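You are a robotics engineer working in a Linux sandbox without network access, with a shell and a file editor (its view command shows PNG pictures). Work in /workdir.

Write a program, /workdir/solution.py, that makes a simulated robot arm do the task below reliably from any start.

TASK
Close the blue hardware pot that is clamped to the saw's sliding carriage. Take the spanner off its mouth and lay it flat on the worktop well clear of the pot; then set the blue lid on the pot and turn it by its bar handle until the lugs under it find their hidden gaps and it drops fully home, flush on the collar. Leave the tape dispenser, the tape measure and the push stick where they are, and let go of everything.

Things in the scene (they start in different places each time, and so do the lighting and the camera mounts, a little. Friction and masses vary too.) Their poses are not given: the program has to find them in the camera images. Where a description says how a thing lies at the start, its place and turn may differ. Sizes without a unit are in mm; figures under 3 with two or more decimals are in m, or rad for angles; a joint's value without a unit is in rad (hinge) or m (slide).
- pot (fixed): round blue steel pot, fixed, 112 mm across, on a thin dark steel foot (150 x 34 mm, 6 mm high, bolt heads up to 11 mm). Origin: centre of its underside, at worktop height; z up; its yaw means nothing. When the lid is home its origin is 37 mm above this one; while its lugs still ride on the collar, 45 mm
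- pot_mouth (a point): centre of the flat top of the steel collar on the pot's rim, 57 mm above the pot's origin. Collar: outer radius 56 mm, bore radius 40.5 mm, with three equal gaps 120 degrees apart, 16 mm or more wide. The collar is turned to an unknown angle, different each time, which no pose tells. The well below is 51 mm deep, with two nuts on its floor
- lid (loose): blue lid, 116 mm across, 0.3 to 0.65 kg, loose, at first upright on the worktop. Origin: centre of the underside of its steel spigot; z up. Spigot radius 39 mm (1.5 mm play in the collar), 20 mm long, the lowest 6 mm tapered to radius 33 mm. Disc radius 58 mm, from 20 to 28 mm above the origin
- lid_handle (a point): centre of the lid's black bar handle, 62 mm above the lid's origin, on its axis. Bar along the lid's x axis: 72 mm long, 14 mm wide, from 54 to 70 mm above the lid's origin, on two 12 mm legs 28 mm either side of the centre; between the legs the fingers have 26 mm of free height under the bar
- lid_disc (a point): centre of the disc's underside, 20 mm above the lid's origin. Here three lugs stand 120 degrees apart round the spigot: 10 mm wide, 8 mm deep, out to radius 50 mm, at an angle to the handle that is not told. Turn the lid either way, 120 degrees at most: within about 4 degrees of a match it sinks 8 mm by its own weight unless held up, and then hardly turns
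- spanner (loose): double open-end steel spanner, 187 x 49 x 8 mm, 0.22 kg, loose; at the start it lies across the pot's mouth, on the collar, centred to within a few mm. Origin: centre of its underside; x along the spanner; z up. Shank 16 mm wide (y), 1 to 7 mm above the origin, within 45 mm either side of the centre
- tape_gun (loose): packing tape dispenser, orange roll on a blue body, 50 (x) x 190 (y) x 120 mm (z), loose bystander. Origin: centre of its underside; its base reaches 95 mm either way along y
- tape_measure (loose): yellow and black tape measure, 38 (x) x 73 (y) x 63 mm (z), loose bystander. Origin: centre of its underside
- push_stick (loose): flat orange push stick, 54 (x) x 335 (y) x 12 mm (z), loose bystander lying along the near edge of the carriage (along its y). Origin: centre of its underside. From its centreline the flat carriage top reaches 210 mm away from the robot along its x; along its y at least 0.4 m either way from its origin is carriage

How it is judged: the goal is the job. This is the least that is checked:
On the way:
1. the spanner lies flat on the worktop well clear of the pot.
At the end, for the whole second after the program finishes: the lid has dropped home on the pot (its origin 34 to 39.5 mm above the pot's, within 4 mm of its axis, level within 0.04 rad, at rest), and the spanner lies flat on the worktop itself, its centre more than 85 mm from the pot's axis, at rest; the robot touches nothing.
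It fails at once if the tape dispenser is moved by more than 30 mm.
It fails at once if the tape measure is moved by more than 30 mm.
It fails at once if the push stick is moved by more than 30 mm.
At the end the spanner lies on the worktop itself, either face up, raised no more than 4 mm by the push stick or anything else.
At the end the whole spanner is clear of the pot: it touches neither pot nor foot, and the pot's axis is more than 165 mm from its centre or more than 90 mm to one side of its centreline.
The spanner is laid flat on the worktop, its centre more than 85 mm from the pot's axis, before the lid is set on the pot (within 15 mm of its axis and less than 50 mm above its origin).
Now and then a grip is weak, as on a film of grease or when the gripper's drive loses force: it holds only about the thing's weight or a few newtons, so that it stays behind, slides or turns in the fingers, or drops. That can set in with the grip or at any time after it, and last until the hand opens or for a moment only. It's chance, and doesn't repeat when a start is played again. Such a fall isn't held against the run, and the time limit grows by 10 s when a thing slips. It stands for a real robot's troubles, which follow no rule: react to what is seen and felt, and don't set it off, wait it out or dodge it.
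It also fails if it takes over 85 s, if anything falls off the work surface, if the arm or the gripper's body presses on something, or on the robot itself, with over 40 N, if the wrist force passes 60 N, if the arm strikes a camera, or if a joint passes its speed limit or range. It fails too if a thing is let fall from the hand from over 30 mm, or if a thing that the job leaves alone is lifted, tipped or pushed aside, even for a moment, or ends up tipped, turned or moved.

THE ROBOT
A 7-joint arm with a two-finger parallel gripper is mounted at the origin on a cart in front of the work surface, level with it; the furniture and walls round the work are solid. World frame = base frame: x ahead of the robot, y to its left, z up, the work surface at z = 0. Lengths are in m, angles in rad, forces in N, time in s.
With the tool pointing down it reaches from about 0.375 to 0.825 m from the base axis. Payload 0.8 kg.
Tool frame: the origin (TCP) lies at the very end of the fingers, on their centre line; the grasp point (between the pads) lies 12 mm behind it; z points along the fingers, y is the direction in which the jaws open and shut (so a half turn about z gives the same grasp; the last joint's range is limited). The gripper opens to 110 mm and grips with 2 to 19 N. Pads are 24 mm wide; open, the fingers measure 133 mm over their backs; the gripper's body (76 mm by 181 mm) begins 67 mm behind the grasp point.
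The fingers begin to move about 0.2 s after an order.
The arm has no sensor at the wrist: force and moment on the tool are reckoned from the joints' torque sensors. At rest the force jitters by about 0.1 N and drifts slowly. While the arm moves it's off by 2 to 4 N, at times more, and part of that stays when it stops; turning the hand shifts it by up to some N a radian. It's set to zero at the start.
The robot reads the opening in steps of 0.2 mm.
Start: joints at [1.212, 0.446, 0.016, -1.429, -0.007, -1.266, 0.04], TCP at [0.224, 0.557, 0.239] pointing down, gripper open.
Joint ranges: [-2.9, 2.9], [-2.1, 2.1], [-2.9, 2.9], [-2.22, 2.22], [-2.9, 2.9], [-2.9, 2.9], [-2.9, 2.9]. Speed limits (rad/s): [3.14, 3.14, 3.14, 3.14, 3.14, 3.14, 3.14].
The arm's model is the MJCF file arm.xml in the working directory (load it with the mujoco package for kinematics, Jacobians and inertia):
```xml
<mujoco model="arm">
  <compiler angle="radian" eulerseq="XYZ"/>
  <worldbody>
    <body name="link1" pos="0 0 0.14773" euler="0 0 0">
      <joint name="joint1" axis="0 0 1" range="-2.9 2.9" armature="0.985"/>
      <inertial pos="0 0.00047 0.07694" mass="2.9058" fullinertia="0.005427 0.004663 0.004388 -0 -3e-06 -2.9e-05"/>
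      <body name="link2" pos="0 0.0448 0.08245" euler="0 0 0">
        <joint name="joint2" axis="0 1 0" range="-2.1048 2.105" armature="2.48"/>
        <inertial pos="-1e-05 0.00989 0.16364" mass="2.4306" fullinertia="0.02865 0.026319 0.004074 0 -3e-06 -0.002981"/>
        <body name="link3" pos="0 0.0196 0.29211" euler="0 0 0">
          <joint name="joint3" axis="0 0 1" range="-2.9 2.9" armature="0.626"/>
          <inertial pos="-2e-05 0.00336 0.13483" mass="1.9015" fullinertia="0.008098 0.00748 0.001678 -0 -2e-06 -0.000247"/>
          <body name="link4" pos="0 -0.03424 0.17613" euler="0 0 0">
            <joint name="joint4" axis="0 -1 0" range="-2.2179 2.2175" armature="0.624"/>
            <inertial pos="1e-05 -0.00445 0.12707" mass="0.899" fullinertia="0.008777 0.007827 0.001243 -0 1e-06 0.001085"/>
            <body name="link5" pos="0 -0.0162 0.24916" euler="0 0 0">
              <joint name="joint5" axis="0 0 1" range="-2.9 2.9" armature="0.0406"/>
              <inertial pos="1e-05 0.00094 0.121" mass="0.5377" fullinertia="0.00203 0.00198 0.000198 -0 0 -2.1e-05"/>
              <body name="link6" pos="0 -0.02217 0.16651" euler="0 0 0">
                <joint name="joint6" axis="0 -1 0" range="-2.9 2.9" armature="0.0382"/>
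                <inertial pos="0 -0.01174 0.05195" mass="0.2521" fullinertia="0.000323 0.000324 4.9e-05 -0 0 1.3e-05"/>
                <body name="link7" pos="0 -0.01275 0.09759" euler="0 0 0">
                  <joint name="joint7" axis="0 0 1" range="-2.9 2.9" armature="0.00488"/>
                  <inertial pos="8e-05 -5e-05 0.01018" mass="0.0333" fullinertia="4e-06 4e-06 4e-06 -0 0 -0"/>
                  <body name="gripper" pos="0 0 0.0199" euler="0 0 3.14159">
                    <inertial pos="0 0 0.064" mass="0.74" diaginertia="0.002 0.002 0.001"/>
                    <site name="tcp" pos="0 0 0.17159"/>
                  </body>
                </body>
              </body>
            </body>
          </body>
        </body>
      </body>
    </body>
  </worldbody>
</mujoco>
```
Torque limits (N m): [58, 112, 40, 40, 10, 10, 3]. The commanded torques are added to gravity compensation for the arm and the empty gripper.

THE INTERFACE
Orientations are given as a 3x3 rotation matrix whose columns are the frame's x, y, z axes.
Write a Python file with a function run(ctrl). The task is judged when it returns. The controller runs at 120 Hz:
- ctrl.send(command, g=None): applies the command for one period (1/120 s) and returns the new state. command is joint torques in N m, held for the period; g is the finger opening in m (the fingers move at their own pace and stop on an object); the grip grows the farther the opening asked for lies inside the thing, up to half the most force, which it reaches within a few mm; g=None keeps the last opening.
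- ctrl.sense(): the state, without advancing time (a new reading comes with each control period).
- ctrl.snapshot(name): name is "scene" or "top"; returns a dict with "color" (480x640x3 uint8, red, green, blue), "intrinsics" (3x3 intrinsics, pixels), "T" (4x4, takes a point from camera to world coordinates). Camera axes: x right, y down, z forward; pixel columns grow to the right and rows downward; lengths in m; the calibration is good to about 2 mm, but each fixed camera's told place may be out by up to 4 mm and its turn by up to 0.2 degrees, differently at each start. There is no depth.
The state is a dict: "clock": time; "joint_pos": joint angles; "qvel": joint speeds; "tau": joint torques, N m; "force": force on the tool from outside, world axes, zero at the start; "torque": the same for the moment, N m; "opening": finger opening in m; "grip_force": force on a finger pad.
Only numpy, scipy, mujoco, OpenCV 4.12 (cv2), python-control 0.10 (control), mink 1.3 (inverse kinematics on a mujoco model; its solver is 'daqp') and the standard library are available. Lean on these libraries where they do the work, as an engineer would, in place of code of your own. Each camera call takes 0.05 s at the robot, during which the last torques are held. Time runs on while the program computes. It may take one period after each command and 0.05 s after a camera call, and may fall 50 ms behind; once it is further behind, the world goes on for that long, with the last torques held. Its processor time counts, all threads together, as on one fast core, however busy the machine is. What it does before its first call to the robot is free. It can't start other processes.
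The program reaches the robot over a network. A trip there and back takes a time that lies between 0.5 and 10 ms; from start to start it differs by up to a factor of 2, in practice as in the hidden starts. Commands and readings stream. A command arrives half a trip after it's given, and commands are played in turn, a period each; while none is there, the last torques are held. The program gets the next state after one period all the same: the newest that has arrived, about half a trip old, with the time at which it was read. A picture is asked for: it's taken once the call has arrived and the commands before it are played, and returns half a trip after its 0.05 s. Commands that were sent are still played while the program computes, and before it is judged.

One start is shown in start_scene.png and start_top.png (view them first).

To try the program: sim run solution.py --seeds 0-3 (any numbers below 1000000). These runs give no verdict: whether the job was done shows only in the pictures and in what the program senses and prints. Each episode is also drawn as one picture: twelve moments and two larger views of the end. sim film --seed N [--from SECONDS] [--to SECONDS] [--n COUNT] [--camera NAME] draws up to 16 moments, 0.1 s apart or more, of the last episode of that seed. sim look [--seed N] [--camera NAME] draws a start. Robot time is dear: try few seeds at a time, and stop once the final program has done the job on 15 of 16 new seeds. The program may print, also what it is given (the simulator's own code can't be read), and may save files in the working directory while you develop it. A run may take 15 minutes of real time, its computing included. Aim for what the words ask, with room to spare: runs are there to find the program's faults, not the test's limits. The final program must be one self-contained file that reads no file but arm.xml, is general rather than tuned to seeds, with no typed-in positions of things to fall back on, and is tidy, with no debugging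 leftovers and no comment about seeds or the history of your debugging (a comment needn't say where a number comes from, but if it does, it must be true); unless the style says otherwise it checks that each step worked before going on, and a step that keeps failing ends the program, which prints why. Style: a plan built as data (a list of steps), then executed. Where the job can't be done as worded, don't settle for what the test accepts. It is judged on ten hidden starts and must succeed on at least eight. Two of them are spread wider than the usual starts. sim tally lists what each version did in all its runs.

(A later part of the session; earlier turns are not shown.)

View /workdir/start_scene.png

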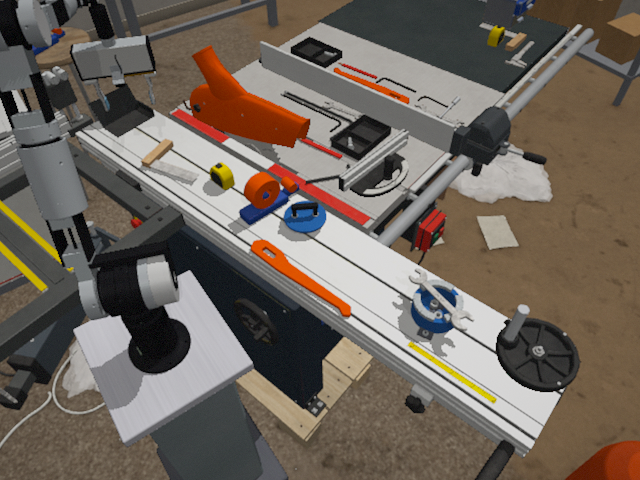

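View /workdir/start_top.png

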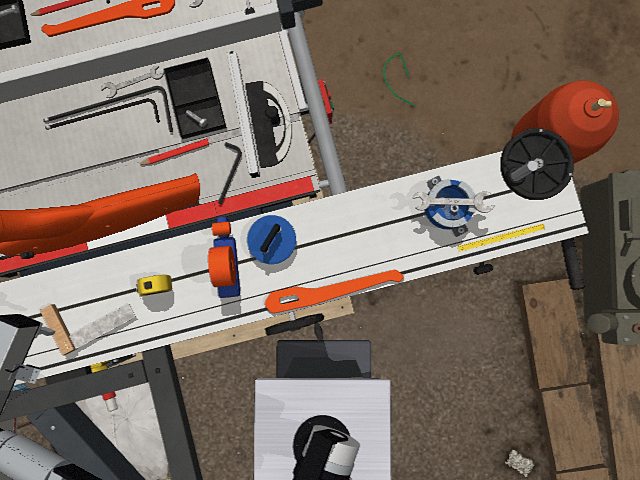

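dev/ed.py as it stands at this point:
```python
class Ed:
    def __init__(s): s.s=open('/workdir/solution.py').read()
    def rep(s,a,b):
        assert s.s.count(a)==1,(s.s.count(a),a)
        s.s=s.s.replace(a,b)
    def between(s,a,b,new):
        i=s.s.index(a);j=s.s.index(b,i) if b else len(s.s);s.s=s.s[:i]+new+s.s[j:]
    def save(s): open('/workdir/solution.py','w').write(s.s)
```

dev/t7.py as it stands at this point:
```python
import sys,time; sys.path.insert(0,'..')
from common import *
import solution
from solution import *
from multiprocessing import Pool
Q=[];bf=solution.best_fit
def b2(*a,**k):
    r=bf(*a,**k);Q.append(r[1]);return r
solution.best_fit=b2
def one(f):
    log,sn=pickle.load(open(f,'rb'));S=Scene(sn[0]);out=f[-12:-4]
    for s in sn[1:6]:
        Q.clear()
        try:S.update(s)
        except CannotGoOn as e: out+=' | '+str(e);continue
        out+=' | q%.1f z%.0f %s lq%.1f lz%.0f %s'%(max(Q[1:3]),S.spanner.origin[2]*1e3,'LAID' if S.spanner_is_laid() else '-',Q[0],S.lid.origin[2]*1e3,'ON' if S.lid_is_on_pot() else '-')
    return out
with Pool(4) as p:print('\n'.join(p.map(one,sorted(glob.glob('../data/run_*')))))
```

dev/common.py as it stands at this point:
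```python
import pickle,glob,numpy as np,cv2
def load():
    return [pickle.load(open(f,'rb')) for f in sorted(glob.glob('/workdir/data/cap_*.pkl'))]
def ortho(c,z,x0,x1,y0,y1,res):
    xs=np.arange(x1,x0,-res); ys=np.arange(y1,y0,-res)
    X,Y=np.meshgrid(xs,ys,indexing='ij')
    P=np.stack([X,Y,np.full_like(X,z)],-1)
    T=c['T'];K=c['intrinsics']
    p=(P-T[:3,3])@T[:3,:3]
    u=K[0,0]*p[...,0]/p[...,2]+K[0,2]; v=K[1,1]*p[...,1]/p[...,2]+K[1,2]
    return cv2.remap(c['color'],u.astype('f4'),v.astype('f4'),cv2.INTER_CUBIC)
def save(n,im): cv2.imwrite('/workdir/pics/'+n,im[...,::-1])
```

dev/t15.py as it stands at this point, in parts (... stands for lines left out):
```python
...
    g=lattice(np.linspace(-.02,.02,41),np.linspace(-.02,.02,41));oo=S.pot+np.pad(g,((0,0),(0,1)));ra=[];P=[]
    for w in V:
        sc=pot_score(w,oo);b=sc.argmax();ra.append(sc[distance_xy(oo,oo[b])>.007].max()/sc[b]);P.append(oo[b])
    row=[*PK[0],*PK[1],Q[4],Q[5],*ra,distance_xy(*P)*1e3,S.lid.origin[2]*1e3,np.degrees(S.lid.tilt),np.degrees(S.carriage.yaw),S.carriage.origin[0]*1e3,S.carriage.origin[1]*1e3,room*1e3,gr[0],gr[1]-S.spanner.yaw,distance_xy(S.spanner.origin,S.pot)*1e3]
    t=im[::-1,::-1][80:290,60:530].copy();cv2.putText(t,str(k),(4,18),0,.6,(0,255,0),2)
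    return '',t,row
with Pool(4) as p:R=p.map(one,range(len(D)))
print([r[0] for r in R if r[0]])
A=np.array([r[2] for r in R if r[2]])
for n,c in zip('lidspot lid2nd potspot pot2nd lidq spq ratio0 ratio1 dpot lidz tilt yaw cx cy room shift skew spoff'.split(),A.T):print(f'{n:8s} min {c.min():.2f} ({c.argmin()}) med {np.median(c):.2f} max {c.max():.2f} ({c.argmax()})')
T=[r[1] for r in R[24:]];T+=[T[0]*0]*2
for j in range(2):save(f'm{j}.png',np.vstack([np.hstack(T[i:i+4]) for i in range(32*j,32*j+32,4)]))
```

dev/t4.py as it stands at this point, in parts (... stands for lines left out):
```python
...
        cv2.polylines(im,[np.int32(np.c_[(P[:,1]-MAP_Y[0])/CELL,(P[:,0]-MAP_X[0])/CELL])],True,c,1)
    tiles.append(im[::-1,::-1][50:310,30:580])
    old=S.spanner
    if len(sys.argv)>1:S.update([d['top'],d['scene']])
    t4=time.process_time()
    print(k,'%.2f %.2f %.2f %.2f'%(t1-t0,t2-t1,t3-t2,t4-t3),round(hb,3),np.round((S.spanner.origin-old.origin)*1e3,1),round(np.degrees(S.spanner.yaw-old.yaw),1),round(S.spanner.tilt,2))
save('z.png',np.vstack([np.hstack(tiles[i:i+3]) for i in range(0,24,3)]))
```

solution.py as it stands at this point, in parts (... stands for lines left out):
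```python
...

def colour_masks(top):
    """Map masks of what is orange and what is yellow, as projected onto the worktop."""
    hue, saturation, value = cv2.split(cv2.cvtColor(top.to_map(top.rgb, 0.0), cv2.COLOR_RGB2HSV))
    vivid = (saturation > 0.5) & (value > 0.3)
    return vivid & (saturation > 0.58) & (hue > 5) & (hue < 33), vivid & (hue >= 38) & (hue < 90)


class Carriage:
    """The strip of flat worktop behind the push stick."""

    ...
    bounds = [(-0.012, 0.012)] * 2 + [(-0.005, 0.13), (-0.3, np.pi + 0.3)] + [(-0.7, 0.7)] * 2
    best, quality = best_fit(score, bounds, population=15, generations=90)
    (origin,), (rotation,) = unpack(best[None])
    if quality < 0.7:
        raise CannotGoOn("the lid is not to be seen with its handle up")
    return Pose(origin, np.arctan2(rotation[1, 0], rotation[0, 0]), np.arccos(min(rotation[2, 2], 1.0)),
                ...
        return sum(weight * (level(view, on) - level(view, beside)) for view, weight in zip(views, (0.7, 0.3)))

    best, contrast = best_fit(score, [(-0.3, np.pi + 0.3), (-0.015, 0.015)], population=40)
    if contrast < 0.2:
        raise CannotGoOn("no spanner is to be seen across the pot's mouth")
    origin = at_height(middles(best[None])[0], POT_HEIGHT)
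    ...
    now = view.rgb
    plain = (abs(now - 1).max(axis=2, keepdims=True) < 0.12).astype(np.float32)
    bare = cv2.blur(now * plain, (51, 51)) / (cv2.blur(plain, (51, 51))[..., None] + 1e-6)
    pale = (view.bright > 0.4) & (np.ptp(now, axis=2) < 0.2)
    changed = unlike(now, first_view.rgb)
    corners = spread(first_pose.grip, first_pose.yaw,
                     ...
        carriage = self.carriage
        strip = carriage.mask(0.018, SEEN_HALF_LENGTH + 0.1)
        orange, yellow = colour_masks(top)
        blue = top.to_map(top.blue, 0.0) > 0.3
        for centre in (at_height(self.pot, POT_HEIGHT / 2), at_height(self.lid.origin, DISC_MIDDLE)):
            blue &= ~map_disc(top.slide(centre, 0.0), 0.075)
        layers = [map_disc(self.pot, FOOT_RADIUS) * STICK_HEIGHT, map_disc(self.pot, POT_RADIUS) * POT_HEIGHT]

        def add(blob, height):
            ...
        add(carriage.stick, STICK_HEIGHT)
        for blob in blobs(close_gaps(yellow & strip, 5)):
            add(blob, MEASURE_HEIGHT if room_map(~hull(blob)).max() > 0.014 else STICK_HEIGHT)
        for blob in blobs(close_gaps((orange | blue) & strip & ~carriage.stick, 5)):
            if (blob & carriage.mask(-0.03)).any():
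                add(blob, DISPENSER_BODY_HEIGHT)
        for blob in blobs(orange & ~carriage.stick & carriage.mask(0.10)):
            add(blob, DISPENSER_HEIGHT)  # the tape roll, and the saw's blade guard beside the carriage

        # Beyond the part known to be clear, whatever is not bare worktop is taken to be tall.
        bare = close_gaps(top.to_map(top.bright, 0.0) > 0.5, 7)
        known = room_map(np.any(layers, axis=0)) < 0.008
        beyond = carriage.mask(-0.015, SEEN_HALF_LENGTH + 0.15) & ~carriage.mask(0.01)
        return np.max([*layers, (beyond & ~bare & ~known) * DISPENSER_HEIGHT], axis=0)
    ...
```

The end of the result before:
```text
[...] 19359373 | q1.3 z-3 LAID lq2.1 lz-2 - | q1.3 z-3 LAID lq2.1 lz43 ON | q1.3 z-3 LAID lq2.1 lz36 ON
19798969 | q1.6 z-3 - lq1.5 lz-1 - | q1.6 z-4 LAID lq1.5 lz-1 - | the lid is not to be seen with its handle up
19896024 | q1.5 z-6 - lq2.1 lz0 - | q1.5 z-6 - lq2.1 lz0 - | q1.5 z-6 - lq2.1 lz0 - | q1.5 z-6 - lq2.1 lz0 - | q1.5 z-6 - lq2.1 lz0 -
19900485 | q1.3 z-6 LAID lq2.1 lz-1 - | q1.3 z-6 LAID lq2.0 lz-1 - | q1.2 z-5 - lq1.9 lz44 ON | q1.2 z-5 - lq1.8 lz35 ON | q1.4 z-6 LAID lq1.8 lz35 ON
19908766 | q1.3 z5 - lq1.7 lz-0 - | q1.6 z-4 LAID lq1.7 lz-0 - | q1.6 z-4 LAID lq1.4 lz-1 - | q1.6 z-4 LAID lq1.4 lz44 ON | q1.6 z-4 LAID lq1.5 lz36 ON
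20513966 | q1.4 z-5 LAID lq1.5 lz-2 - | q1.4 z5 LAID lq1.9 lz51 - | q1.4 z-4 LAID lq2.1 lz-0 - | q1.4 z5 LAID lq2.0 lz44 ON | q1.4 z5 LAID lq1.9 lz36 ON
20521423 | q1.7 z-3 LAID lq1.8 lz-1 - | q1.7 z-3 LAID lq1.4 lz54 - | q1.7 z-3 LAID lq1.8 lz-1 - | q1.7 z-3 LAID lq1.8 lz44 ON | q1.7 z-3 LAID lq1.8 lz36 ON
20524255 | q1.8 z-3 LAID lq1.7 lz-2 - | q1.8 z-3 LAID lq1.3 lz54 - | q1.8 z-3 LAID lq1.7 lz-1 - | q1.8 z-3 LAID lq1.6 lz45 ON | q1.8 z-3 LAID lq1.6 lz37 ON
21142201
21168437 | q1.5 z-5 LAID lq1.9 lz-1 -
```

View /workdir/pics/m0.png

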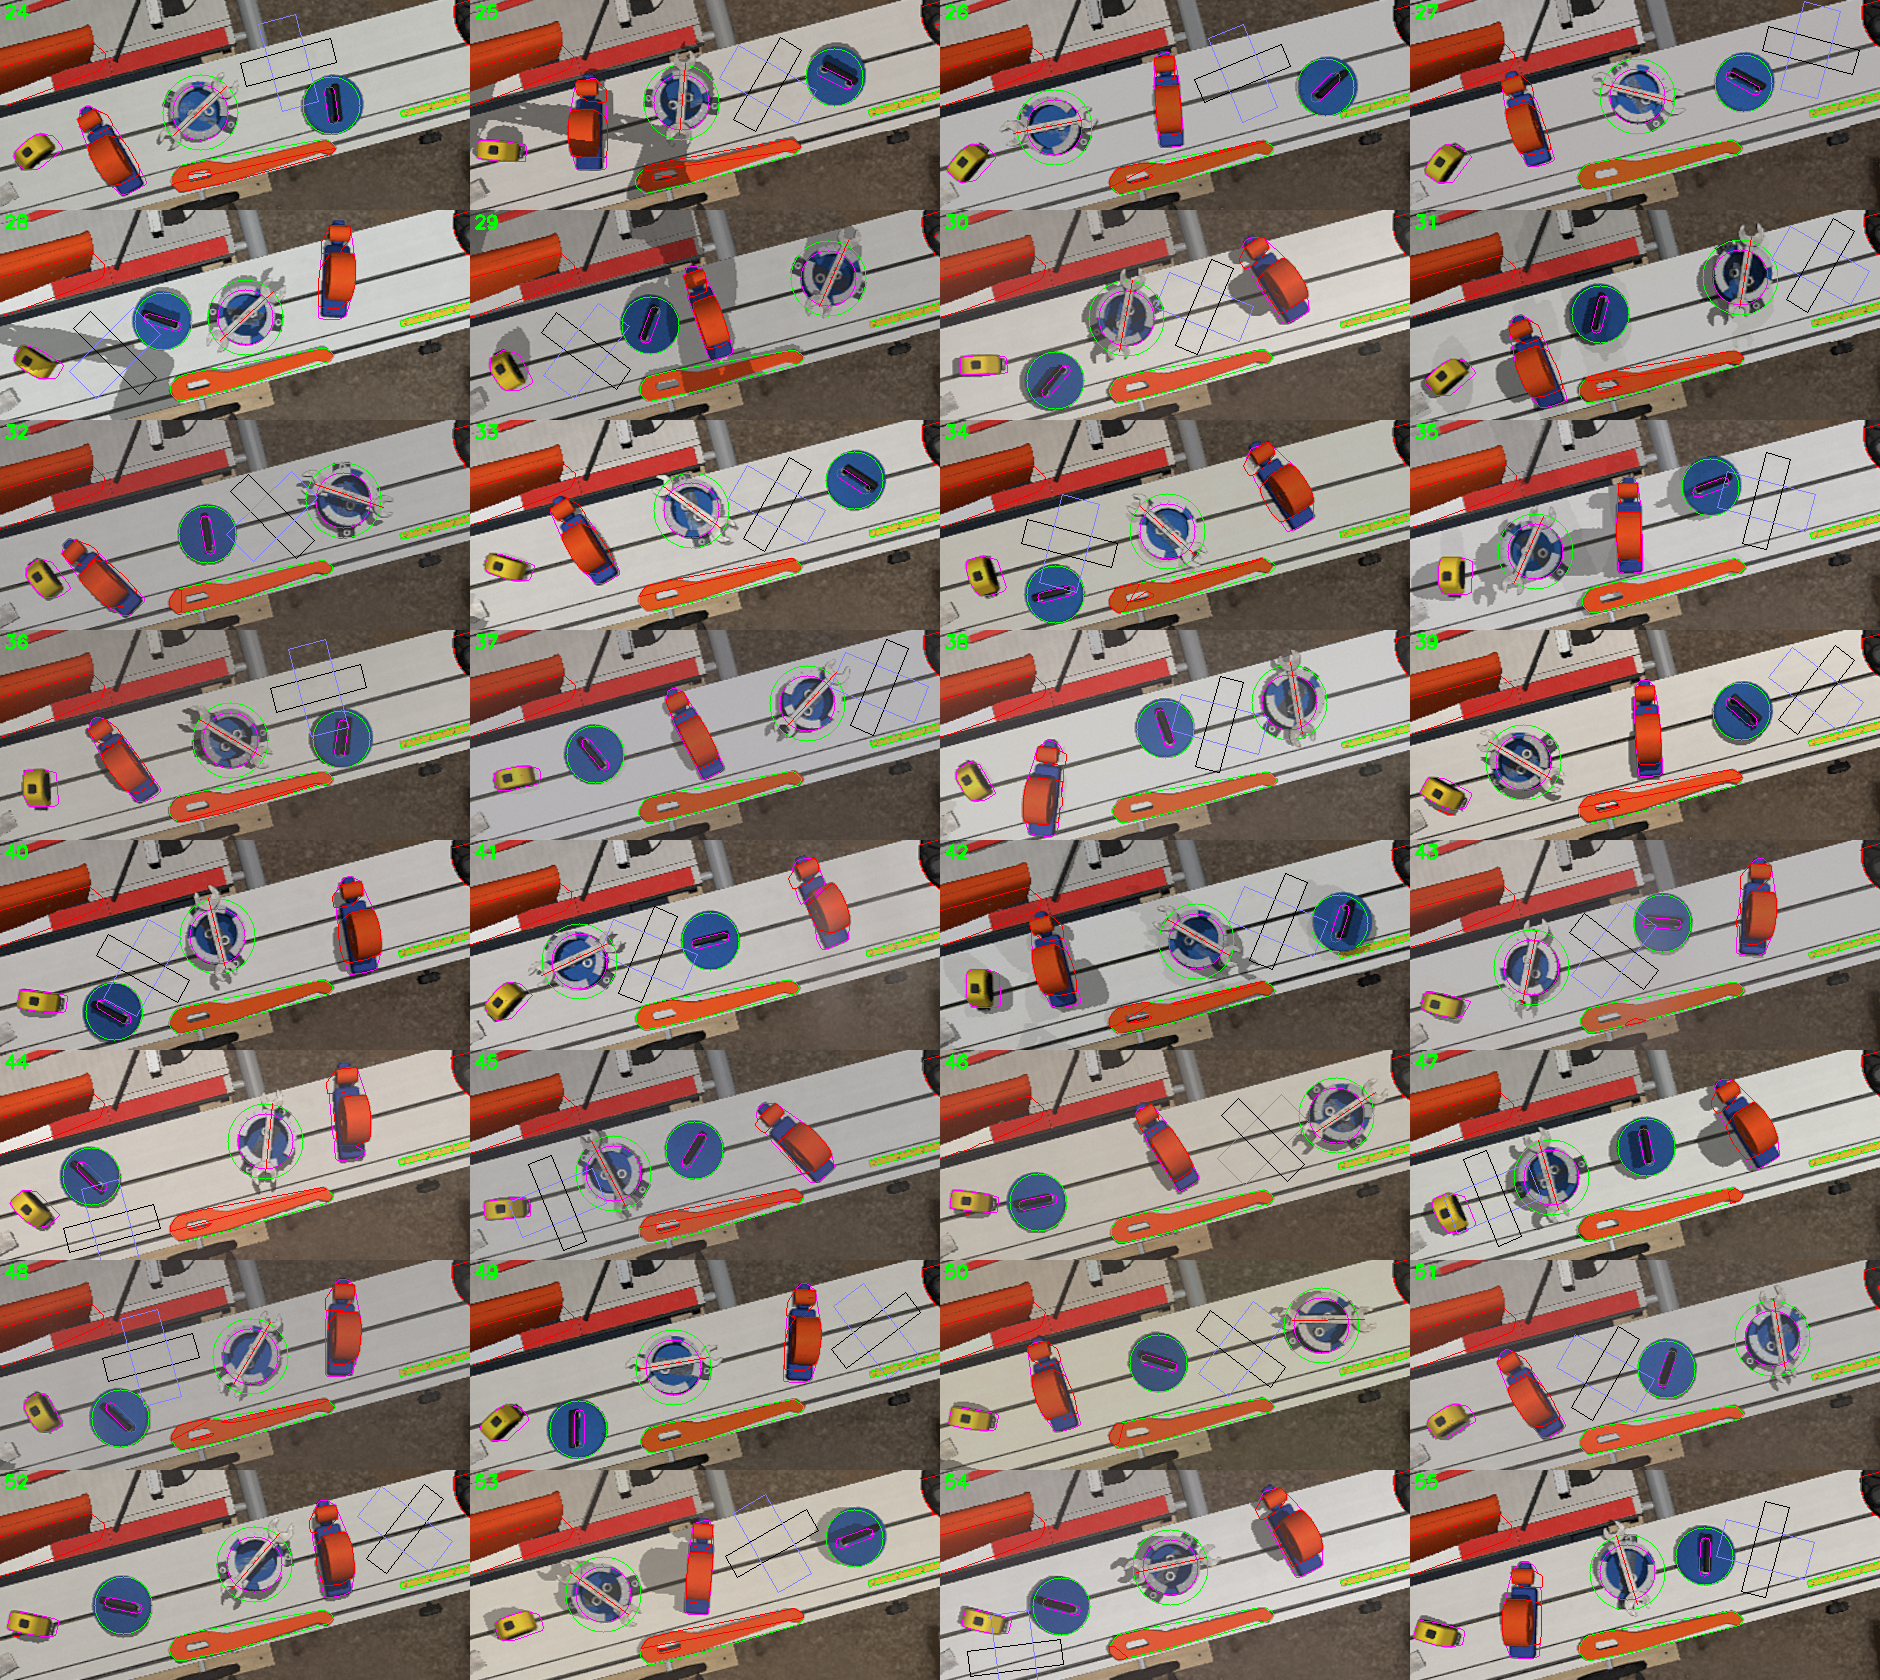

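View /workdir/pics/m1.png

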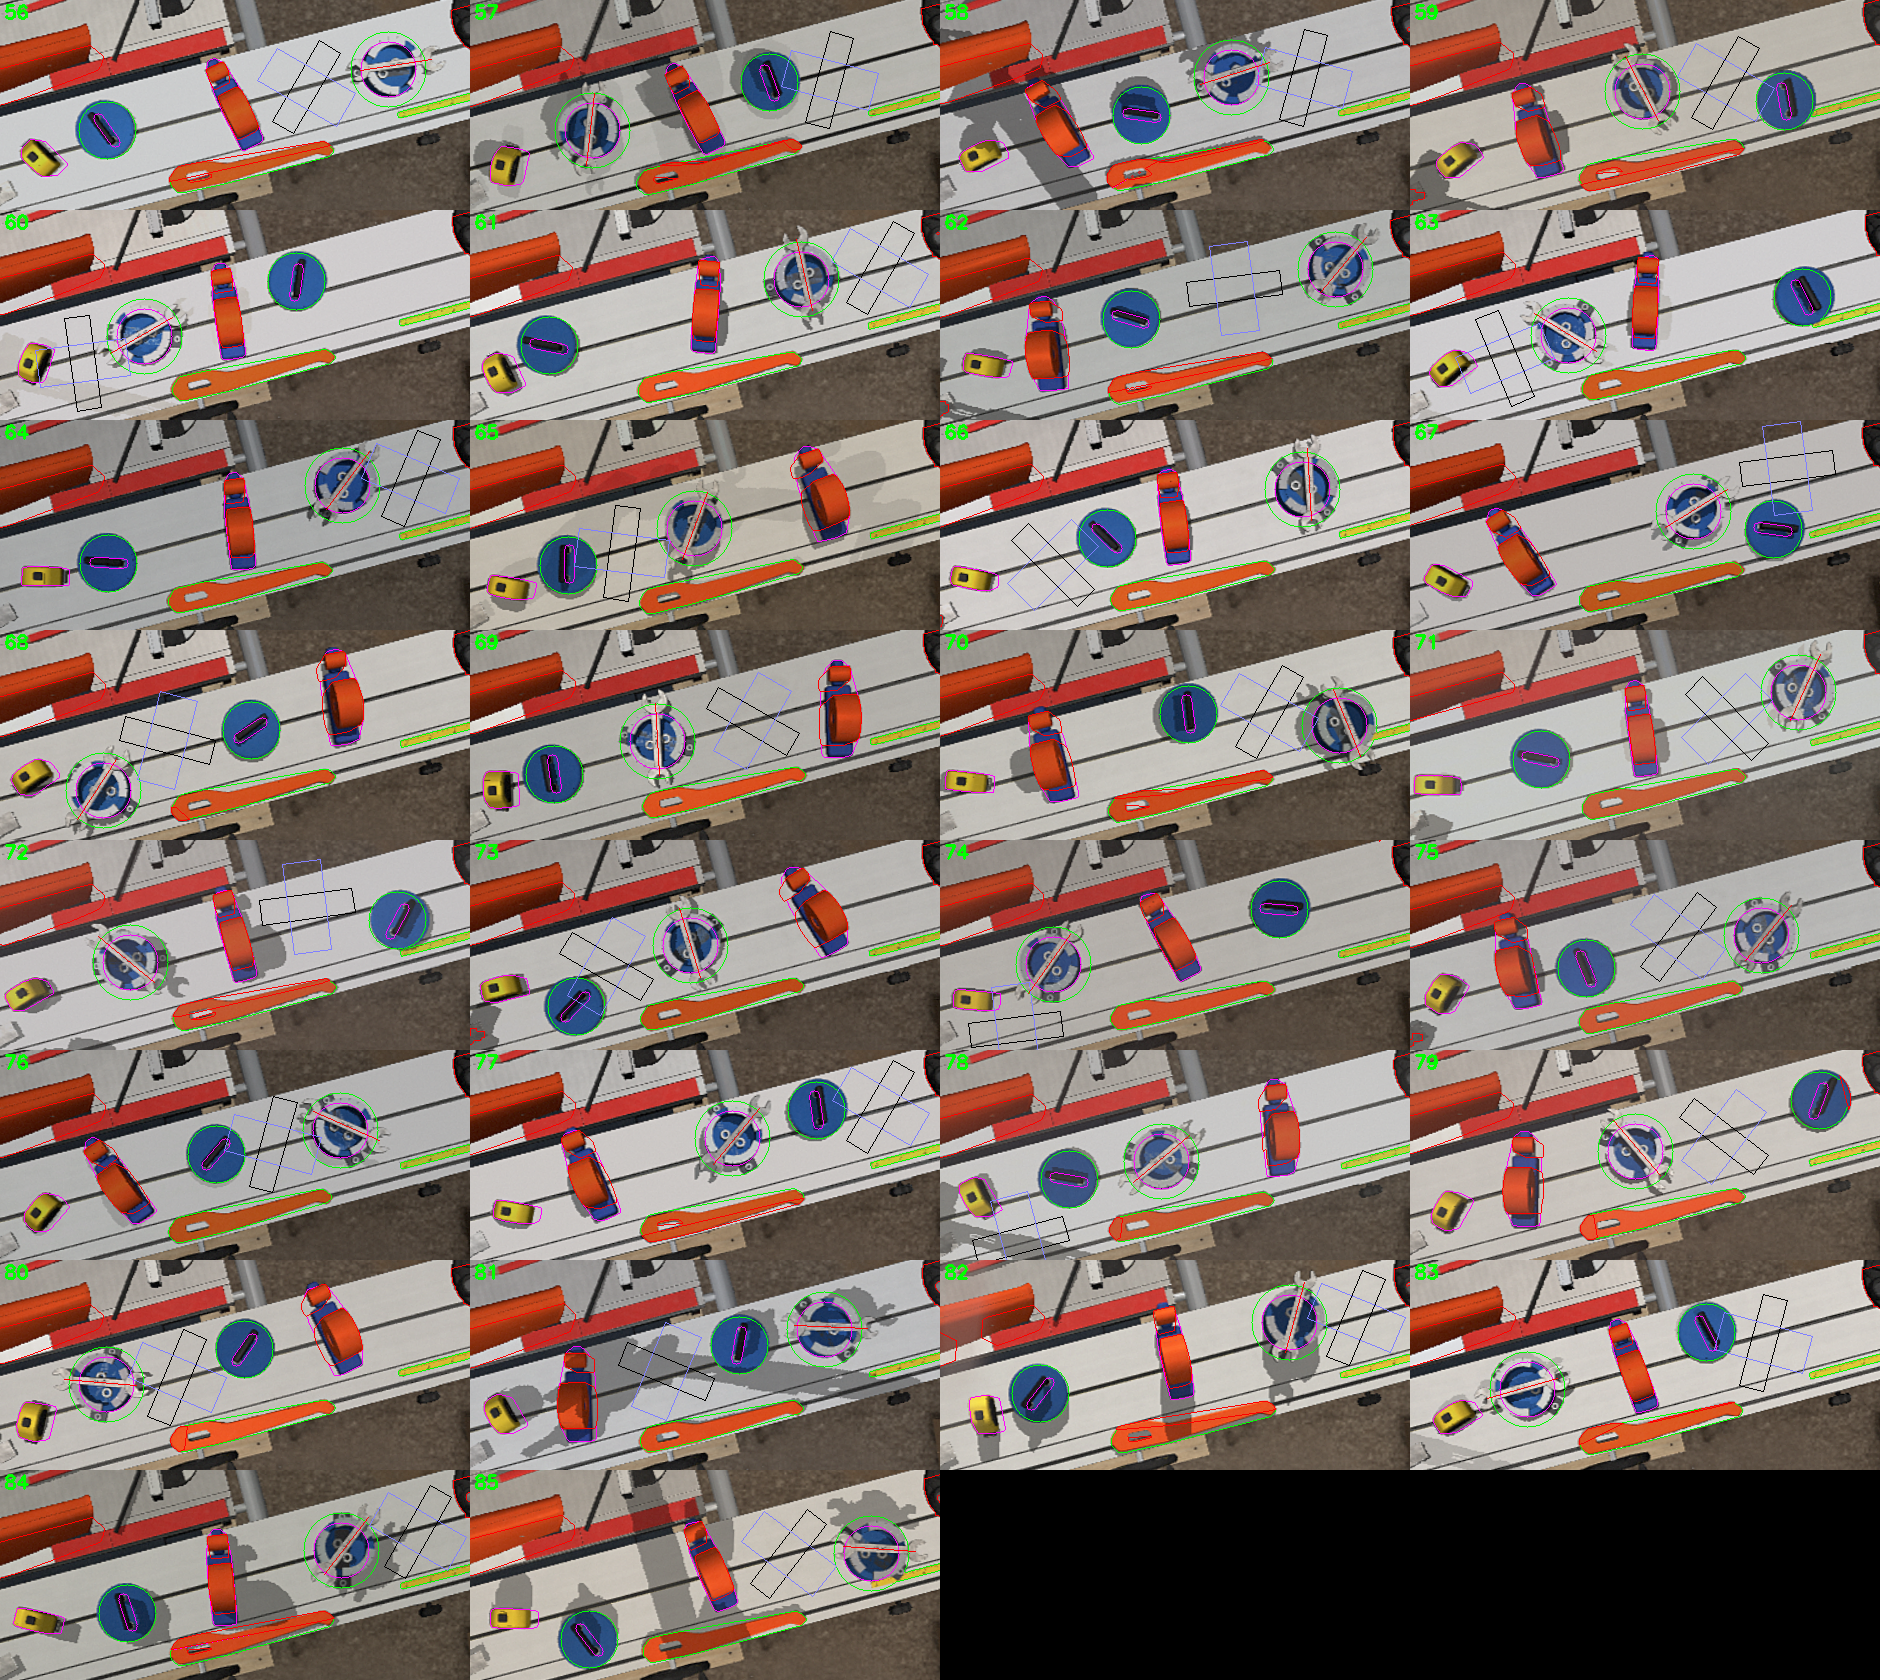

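```bash
cd /workdir/dev; python - <<'E'
from ed import Ed
e=Ed()
e.between("    hue, saturation, value = cv2.split","class Carriage",'''    rgb = top.to_map(top.rgb, 0.0)
    red, green, blue = cv2.split(rgb)
    hue, saturation, value = cv2.split(cv2.cvtColor(rgb, cv2.COLOR_RGB2HSV))
    # Saturation survives shadow; the differences between channels survive glare.
    vivid = (saturation > 0.58) & (value > 0.25)
    return ((vivid | (red - green > 0.3)) & (hue > 5) & (hue < 33),
            (vivid | (green - blue > 0.3)) & (hue >= 38) & (hue < 90))


''')
e.rep('''        blue = top.to_map(top.blue, 0.0) > 0.3
        for centre in (at_height(self.pot, POT_HEIGHT / 2), at_height(self.lid.origin, DISC_MIDDLE)):
            blue &= ~map_disc(top.slide(centre, 0.0), 0.075)
''','''        orange &= room_map(carriage.stick) > 0.008
        pot_or_lid = (map_disc(top.slide(at_height(self.pot, POT_HEIGHT / 2), 0.0), 0.075)
                      | map_disc(top.slide(at_height(self.lid.origin, DISC_MIDDLE), 0.0), 0.075))
        blue = (top.to_map(top.blue, 0.0) > 0.3) & ~pot_or_lid
''')
e.rep("(orange | blue) & strip & ~carriage.stick, 5)","(orange | blue) & strip, 5)")
e.rep("blobs(orange & ~carriage.stick & carriage.mask(0.10))","blobs(orange & carriage.mask(0.10))")
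e.rep("known = room_map(np.any(layers, axis=0)) < 0.008","known = (room_map(np.any(layers, axis=0)) < 0.008) | pot_or_lid")
e.rep("pale = (view.bright > 0.4)","pale = (view.bright > 0.33)")
e.rep("if quality < 0.7:","if quality < 0.6:")
e.rep("if contrast < 0.2:","if contrast < 0.12:")
e.save()
s=open('t15.py').read()
s=s.replace("distance_xy(S.spanner.origin,S.pot)*1e3]","distance_xy(S.spanner.origin,S.pot)*1e3,((H>.1)&S.carriage.mask()).sum()*4,((H==MEASURE_HEIGHT)).sum()*4,S.carriage.stick.sum()*4]").replace("skew spoff","skew spoff tallmm2 measmm2 stickmm2")
s=s.replace("Q=[];bf","""if len(sys.argv)>1:
    exec('def var'+open('t11.py').read().split('def var')[1].split('def one')[0]);rng=np.random.default_rng(5);D=[[var(s,rng) for s in d] for d in D]
Q=[];bf""")
open('t15.py','w').write(s)
E
export OMP_NUM_THREADS=1; echo perturbed; python t15.py 1; echo plain; python t15.py; python t7.py | cut -c1-190; cd ..; for s in 202 203 204 205 206 253 254 255 256 257 258 259; do sim look --seed $s --camera top; done > /tmp/looks; cd dev; python -c "
from common import *
import re
D=load()
for s,l in zip((202,203,204,205,206,253,254,255,256,257,258,259),open('/tmp/looks')):
    a=cv2.imread(re.search(r'/\S+png',l).group())[...,::-1].astype(int);print(s,np.argmin([abs(a-d['top']['color']).mean() for d in D]),end=' | ')"
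```

View /workdir/pics/m1.png

```text
perturbed
[]
lidspot  min 0.96 (79) med 0.99 max 1.00 (41)
lid2nd   min 0.23 (30) med 0.33 max 0.45 (62)
potspot  min 0.37 (13) med 0.52 max 0.63 (23)
pot2nd   min 0.08 (36) med 0.15 max 0.22 (66)
lidq     min 1.11 (78) med 1.66 max 2.08 (0)
spq      min 0.28 (30) med 0.53 max 0.70 (69)
ratio0   min 0.24 (15) med 0.33 max 0.51 (30)
ratio1   min 0.44 (22) med 0.56 max 0.71 (43)
dpot     min 0.00 (0) med 0.00 max 2.83 (15)
lidz     min -3.88 (15) med -1.10 max 0.81 (21)
tilt     min 0.08 (15) med 0.78 max 2.02 (23)
yaw      min 14.69 (45) med 14.98 max 15.26 (81)
cx       min 358.22 (51) med 364.72 max 373.60 (69)
cy       min -29.00 (72) med -22.39 max -13.79 (19)
room     min 14.39 (54) med 30.24 max 41.09 (79)
shift    min 0.00 (0) med 0.00 max 0.00 (0)
skew     min 0.00 (0) med 0.00 max 0.00 (0)
spoff    min 0.02 (26) med 1.39 max 7.58 (11)
tallmm2  min 5944.00 (21) med 8634.00 max 10720.00 (65)
measmm2  min 2776.00 (71) med 4196.00 max 5124.00 (61)
stickmm2 min 10436.00 (71) med 10740.00 max 10940.00 (23)
plain
[]
lidspot  min 0.96 (54) med 0.99 max 1.00 (41)
lid2nd   min 0.24 (54) med 0.33 max 0.46 (2)
potspot  min 0.37 (13) med 0.54 max 0.64 (23)
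pot2nd   min 0.08 (36) med 0.15 max 0.21 (66)
lidq     min 1.13 (43) med 1.80 max 2.25 (27)
spq      min 0.29 (30) med 0.56 max 0.71 (69)
ratio0   min 0.24 (15) med 0.34 max 0.50 (30)
ratio1   min 0.44 (22) med 0.56 max 0.72 (43)
dpot     min 0.00 (0) med 0.00 max 2.83 (12)
lidz     min -3.72 (15) med -1.06 max 1.09 (21)
tilt     min 0.04 (50) med 0.78 max 2.09 (23)
yaw      min 14.70 (12) med 15.00 max 15.25 (81)
cx       min 357.97 (51) med 364.64 max 373.60 (69)
cy       min -29.01 (72) med -22.51 max -13.82 (19)
room     min 14.56 (54) med 30.09 max 41.11 (79)
shift    min 0.00 (0) med 0.00 max 0.00 (0)
skew     min 0.00 (0) med 0.00 max 0.00 (0)
spoff    min 0.02 (26) med 1.35 max 7.51 (11)
tallmm2  min 6080.00 (16) med 8726.00 max 10760.00 (65)
measmm2  min 2944.00 (71) med 4352.00 max 5196.00 (80)
stickmm2 min 10536.00 (43) med 10798.00 max 10988.00 (14)
18564764 | q1.4 z57 - lq1.7 lz0 - | q1.8 z-1 LAID lq1.7 lz0 - | q1.8 z-1 LAID lq1.7 lz44 ON | q1.8 z-1 LAID lq1.7 lz35 ON
18958642 | q1.2 z-5 LAID lq2.0 lz-1 - | q1.3 z-5 LAID lq1.7 lz45 ON | q1.3 z-5 LAID lq1.7 lz36 ON
18962401 | q1.8 z-1 LAID lq1.7 lz-1 - | q1.8 z-1 LAID lq1.7 lz44 ON | q1.8 z2 LAID lq1.6 lz36 ON
18971932 | q1.7 z-3 LAID lq2.0 lz-1 - | q1.7 z-2 LAID lq2.0 lz44 ON | q1.7 z-2 LAID lq2.0 lz36 ON
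19005249 | q1.4 z57 - lq2.2 lz-1 - | q1.3 z57 - lq2.2 lz-1 - | q1.8 z-4 LAID lq2.2 lz-1 - | q1.8 z-3 LAID lq2.0 lz46 ON | q1.8 z-3 LAID lq2.0 lz38 ON
19218674 | q1.4 z-6 LAID lq2.1 lz-2 - | q1.4 z-6 LAID lq2.1 lz44 ON | q1.4 z-6 LAID lq2.1 lz36 ON
19224529 | q1.3 z-3 LAID lq1.9 lz-1 - | q1.3 z-3 LAID lq2.0 lz44 ON | q1.3 z-3 LAID lq1.9 lz36 ON
19225496 | q1.6 z-4 LAID lq1.7 lz-0 - | q1.6 z-3 LAID lq1.5 lz43 ON | q1.6 z-4 LAID lq1.5 lz36 ON
19241321 | q1.3 z-1 LAID lq1.6 lz-0 - | q1.3 z-1 LAID lq1.6 lz45 ON | q1.3 z-5 LAID lq1.6 lz36 ON
19319683 | q1.3 z5 - lq1.9 lz-1 -
19342338 | q1.4 z7 - lq1.7 lz-0 - | q1.4 z7 - lq1.7 lz-0 - | q1.4 z7 - lq1.7 lz-0 - | q1.4 z7 - lq1.7 lz-0 - | q1.4 z7 - lq1.7 lz-0 -
19345188 | q1.3 z-6 LAID lq1.6 lz-0 - | the lid is not in sight on the carriage
19359373 | q1.3 z-3 LAID lq2.1 lz-2 - | q1.3 z-3 LAID lq2.1 lz43 ON | q1.3 z-3 LAID lq2.1 lz36 ON
19798969 | q1.6 z-2 - lq1.5 lz-1 - | q1.6 z-4 LAID lq1.5 lz-1 - | the lid is not to be seen with its handle up
19896024 | q1.6 z-6 - lq2.1 lz0 - | q1.5 z-6 - lq2.1 lz0 - | q1.5 z-6 - lq2.1 lz0 - | q1.5 z-6 - lq2.1 lz0 - | q1.6 z-6 - lq2.1 lz0 -
19900485 | q1.3 z-6 LAID lq2.1 lz-1 - | q1.3 z-6 LAID lq2.0 lz-1 - | q1.2 z-5 LAID lq1.9 lz44 ON | q1.2 z-6 LAID lq1.8 lz35 ON | q1.4 z-6 LAID lq1.8 lz35 ON
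19908766 | q1.4 z4 - lq1.7 lz-0 - | q1.6 z-4 LAID lq1.7 lz-0 - | q1.6 z-4 LAID lq1.4 lz-1 - | q1.6 z-4 LAID lq1.4 lz44 ON | q1.6 z-4 LAID lq1.5 lz36 ON
20513966 | q1.4 z6 LAID lq1.5 lz-2 - | q1.4 z-5 LAID lq1.9 lz51 - | q1.5 z-4 LAID lq2.1 lz-0 - | q1.4 z-4 LAID lq2.0 lz44 ON | q1.4 z-4 LAID lq1.9 lz36 ON
20521423 | q1.7 z-3 LAID lq1.8 lz-1 - | q1.7 z-3 LAID lq1.4 lz54 - | q1.7 z-3 LAID lq1.8 lz-1 - | q1.7 z-3 LAID lq1.8 lz44 ON | q1.7 z-3 LAID lq1.8 lz36 ON
20524255 | q1.8 z-3 LAID lq1.7 lz-2 - | q1.8 z-3 LAID lq1.3 lz54 - | q1.8 z-3 LAID lq1.7 lz-1 - | q1.8 z-3 LAID lq1.6 lz45 ON | q1.8 z-3 LAID lq1.6 lz37 ON
21142201
21168437 | q1.5 z-6 LAID lq1.9 lz-2 -
202 24 | 203 25 | 204 28 | 205 29 | 206 30 | 253 78 | 254 79 | 255 77 | 256 80 | 257 82 | 258 81 | 259 83 |
```

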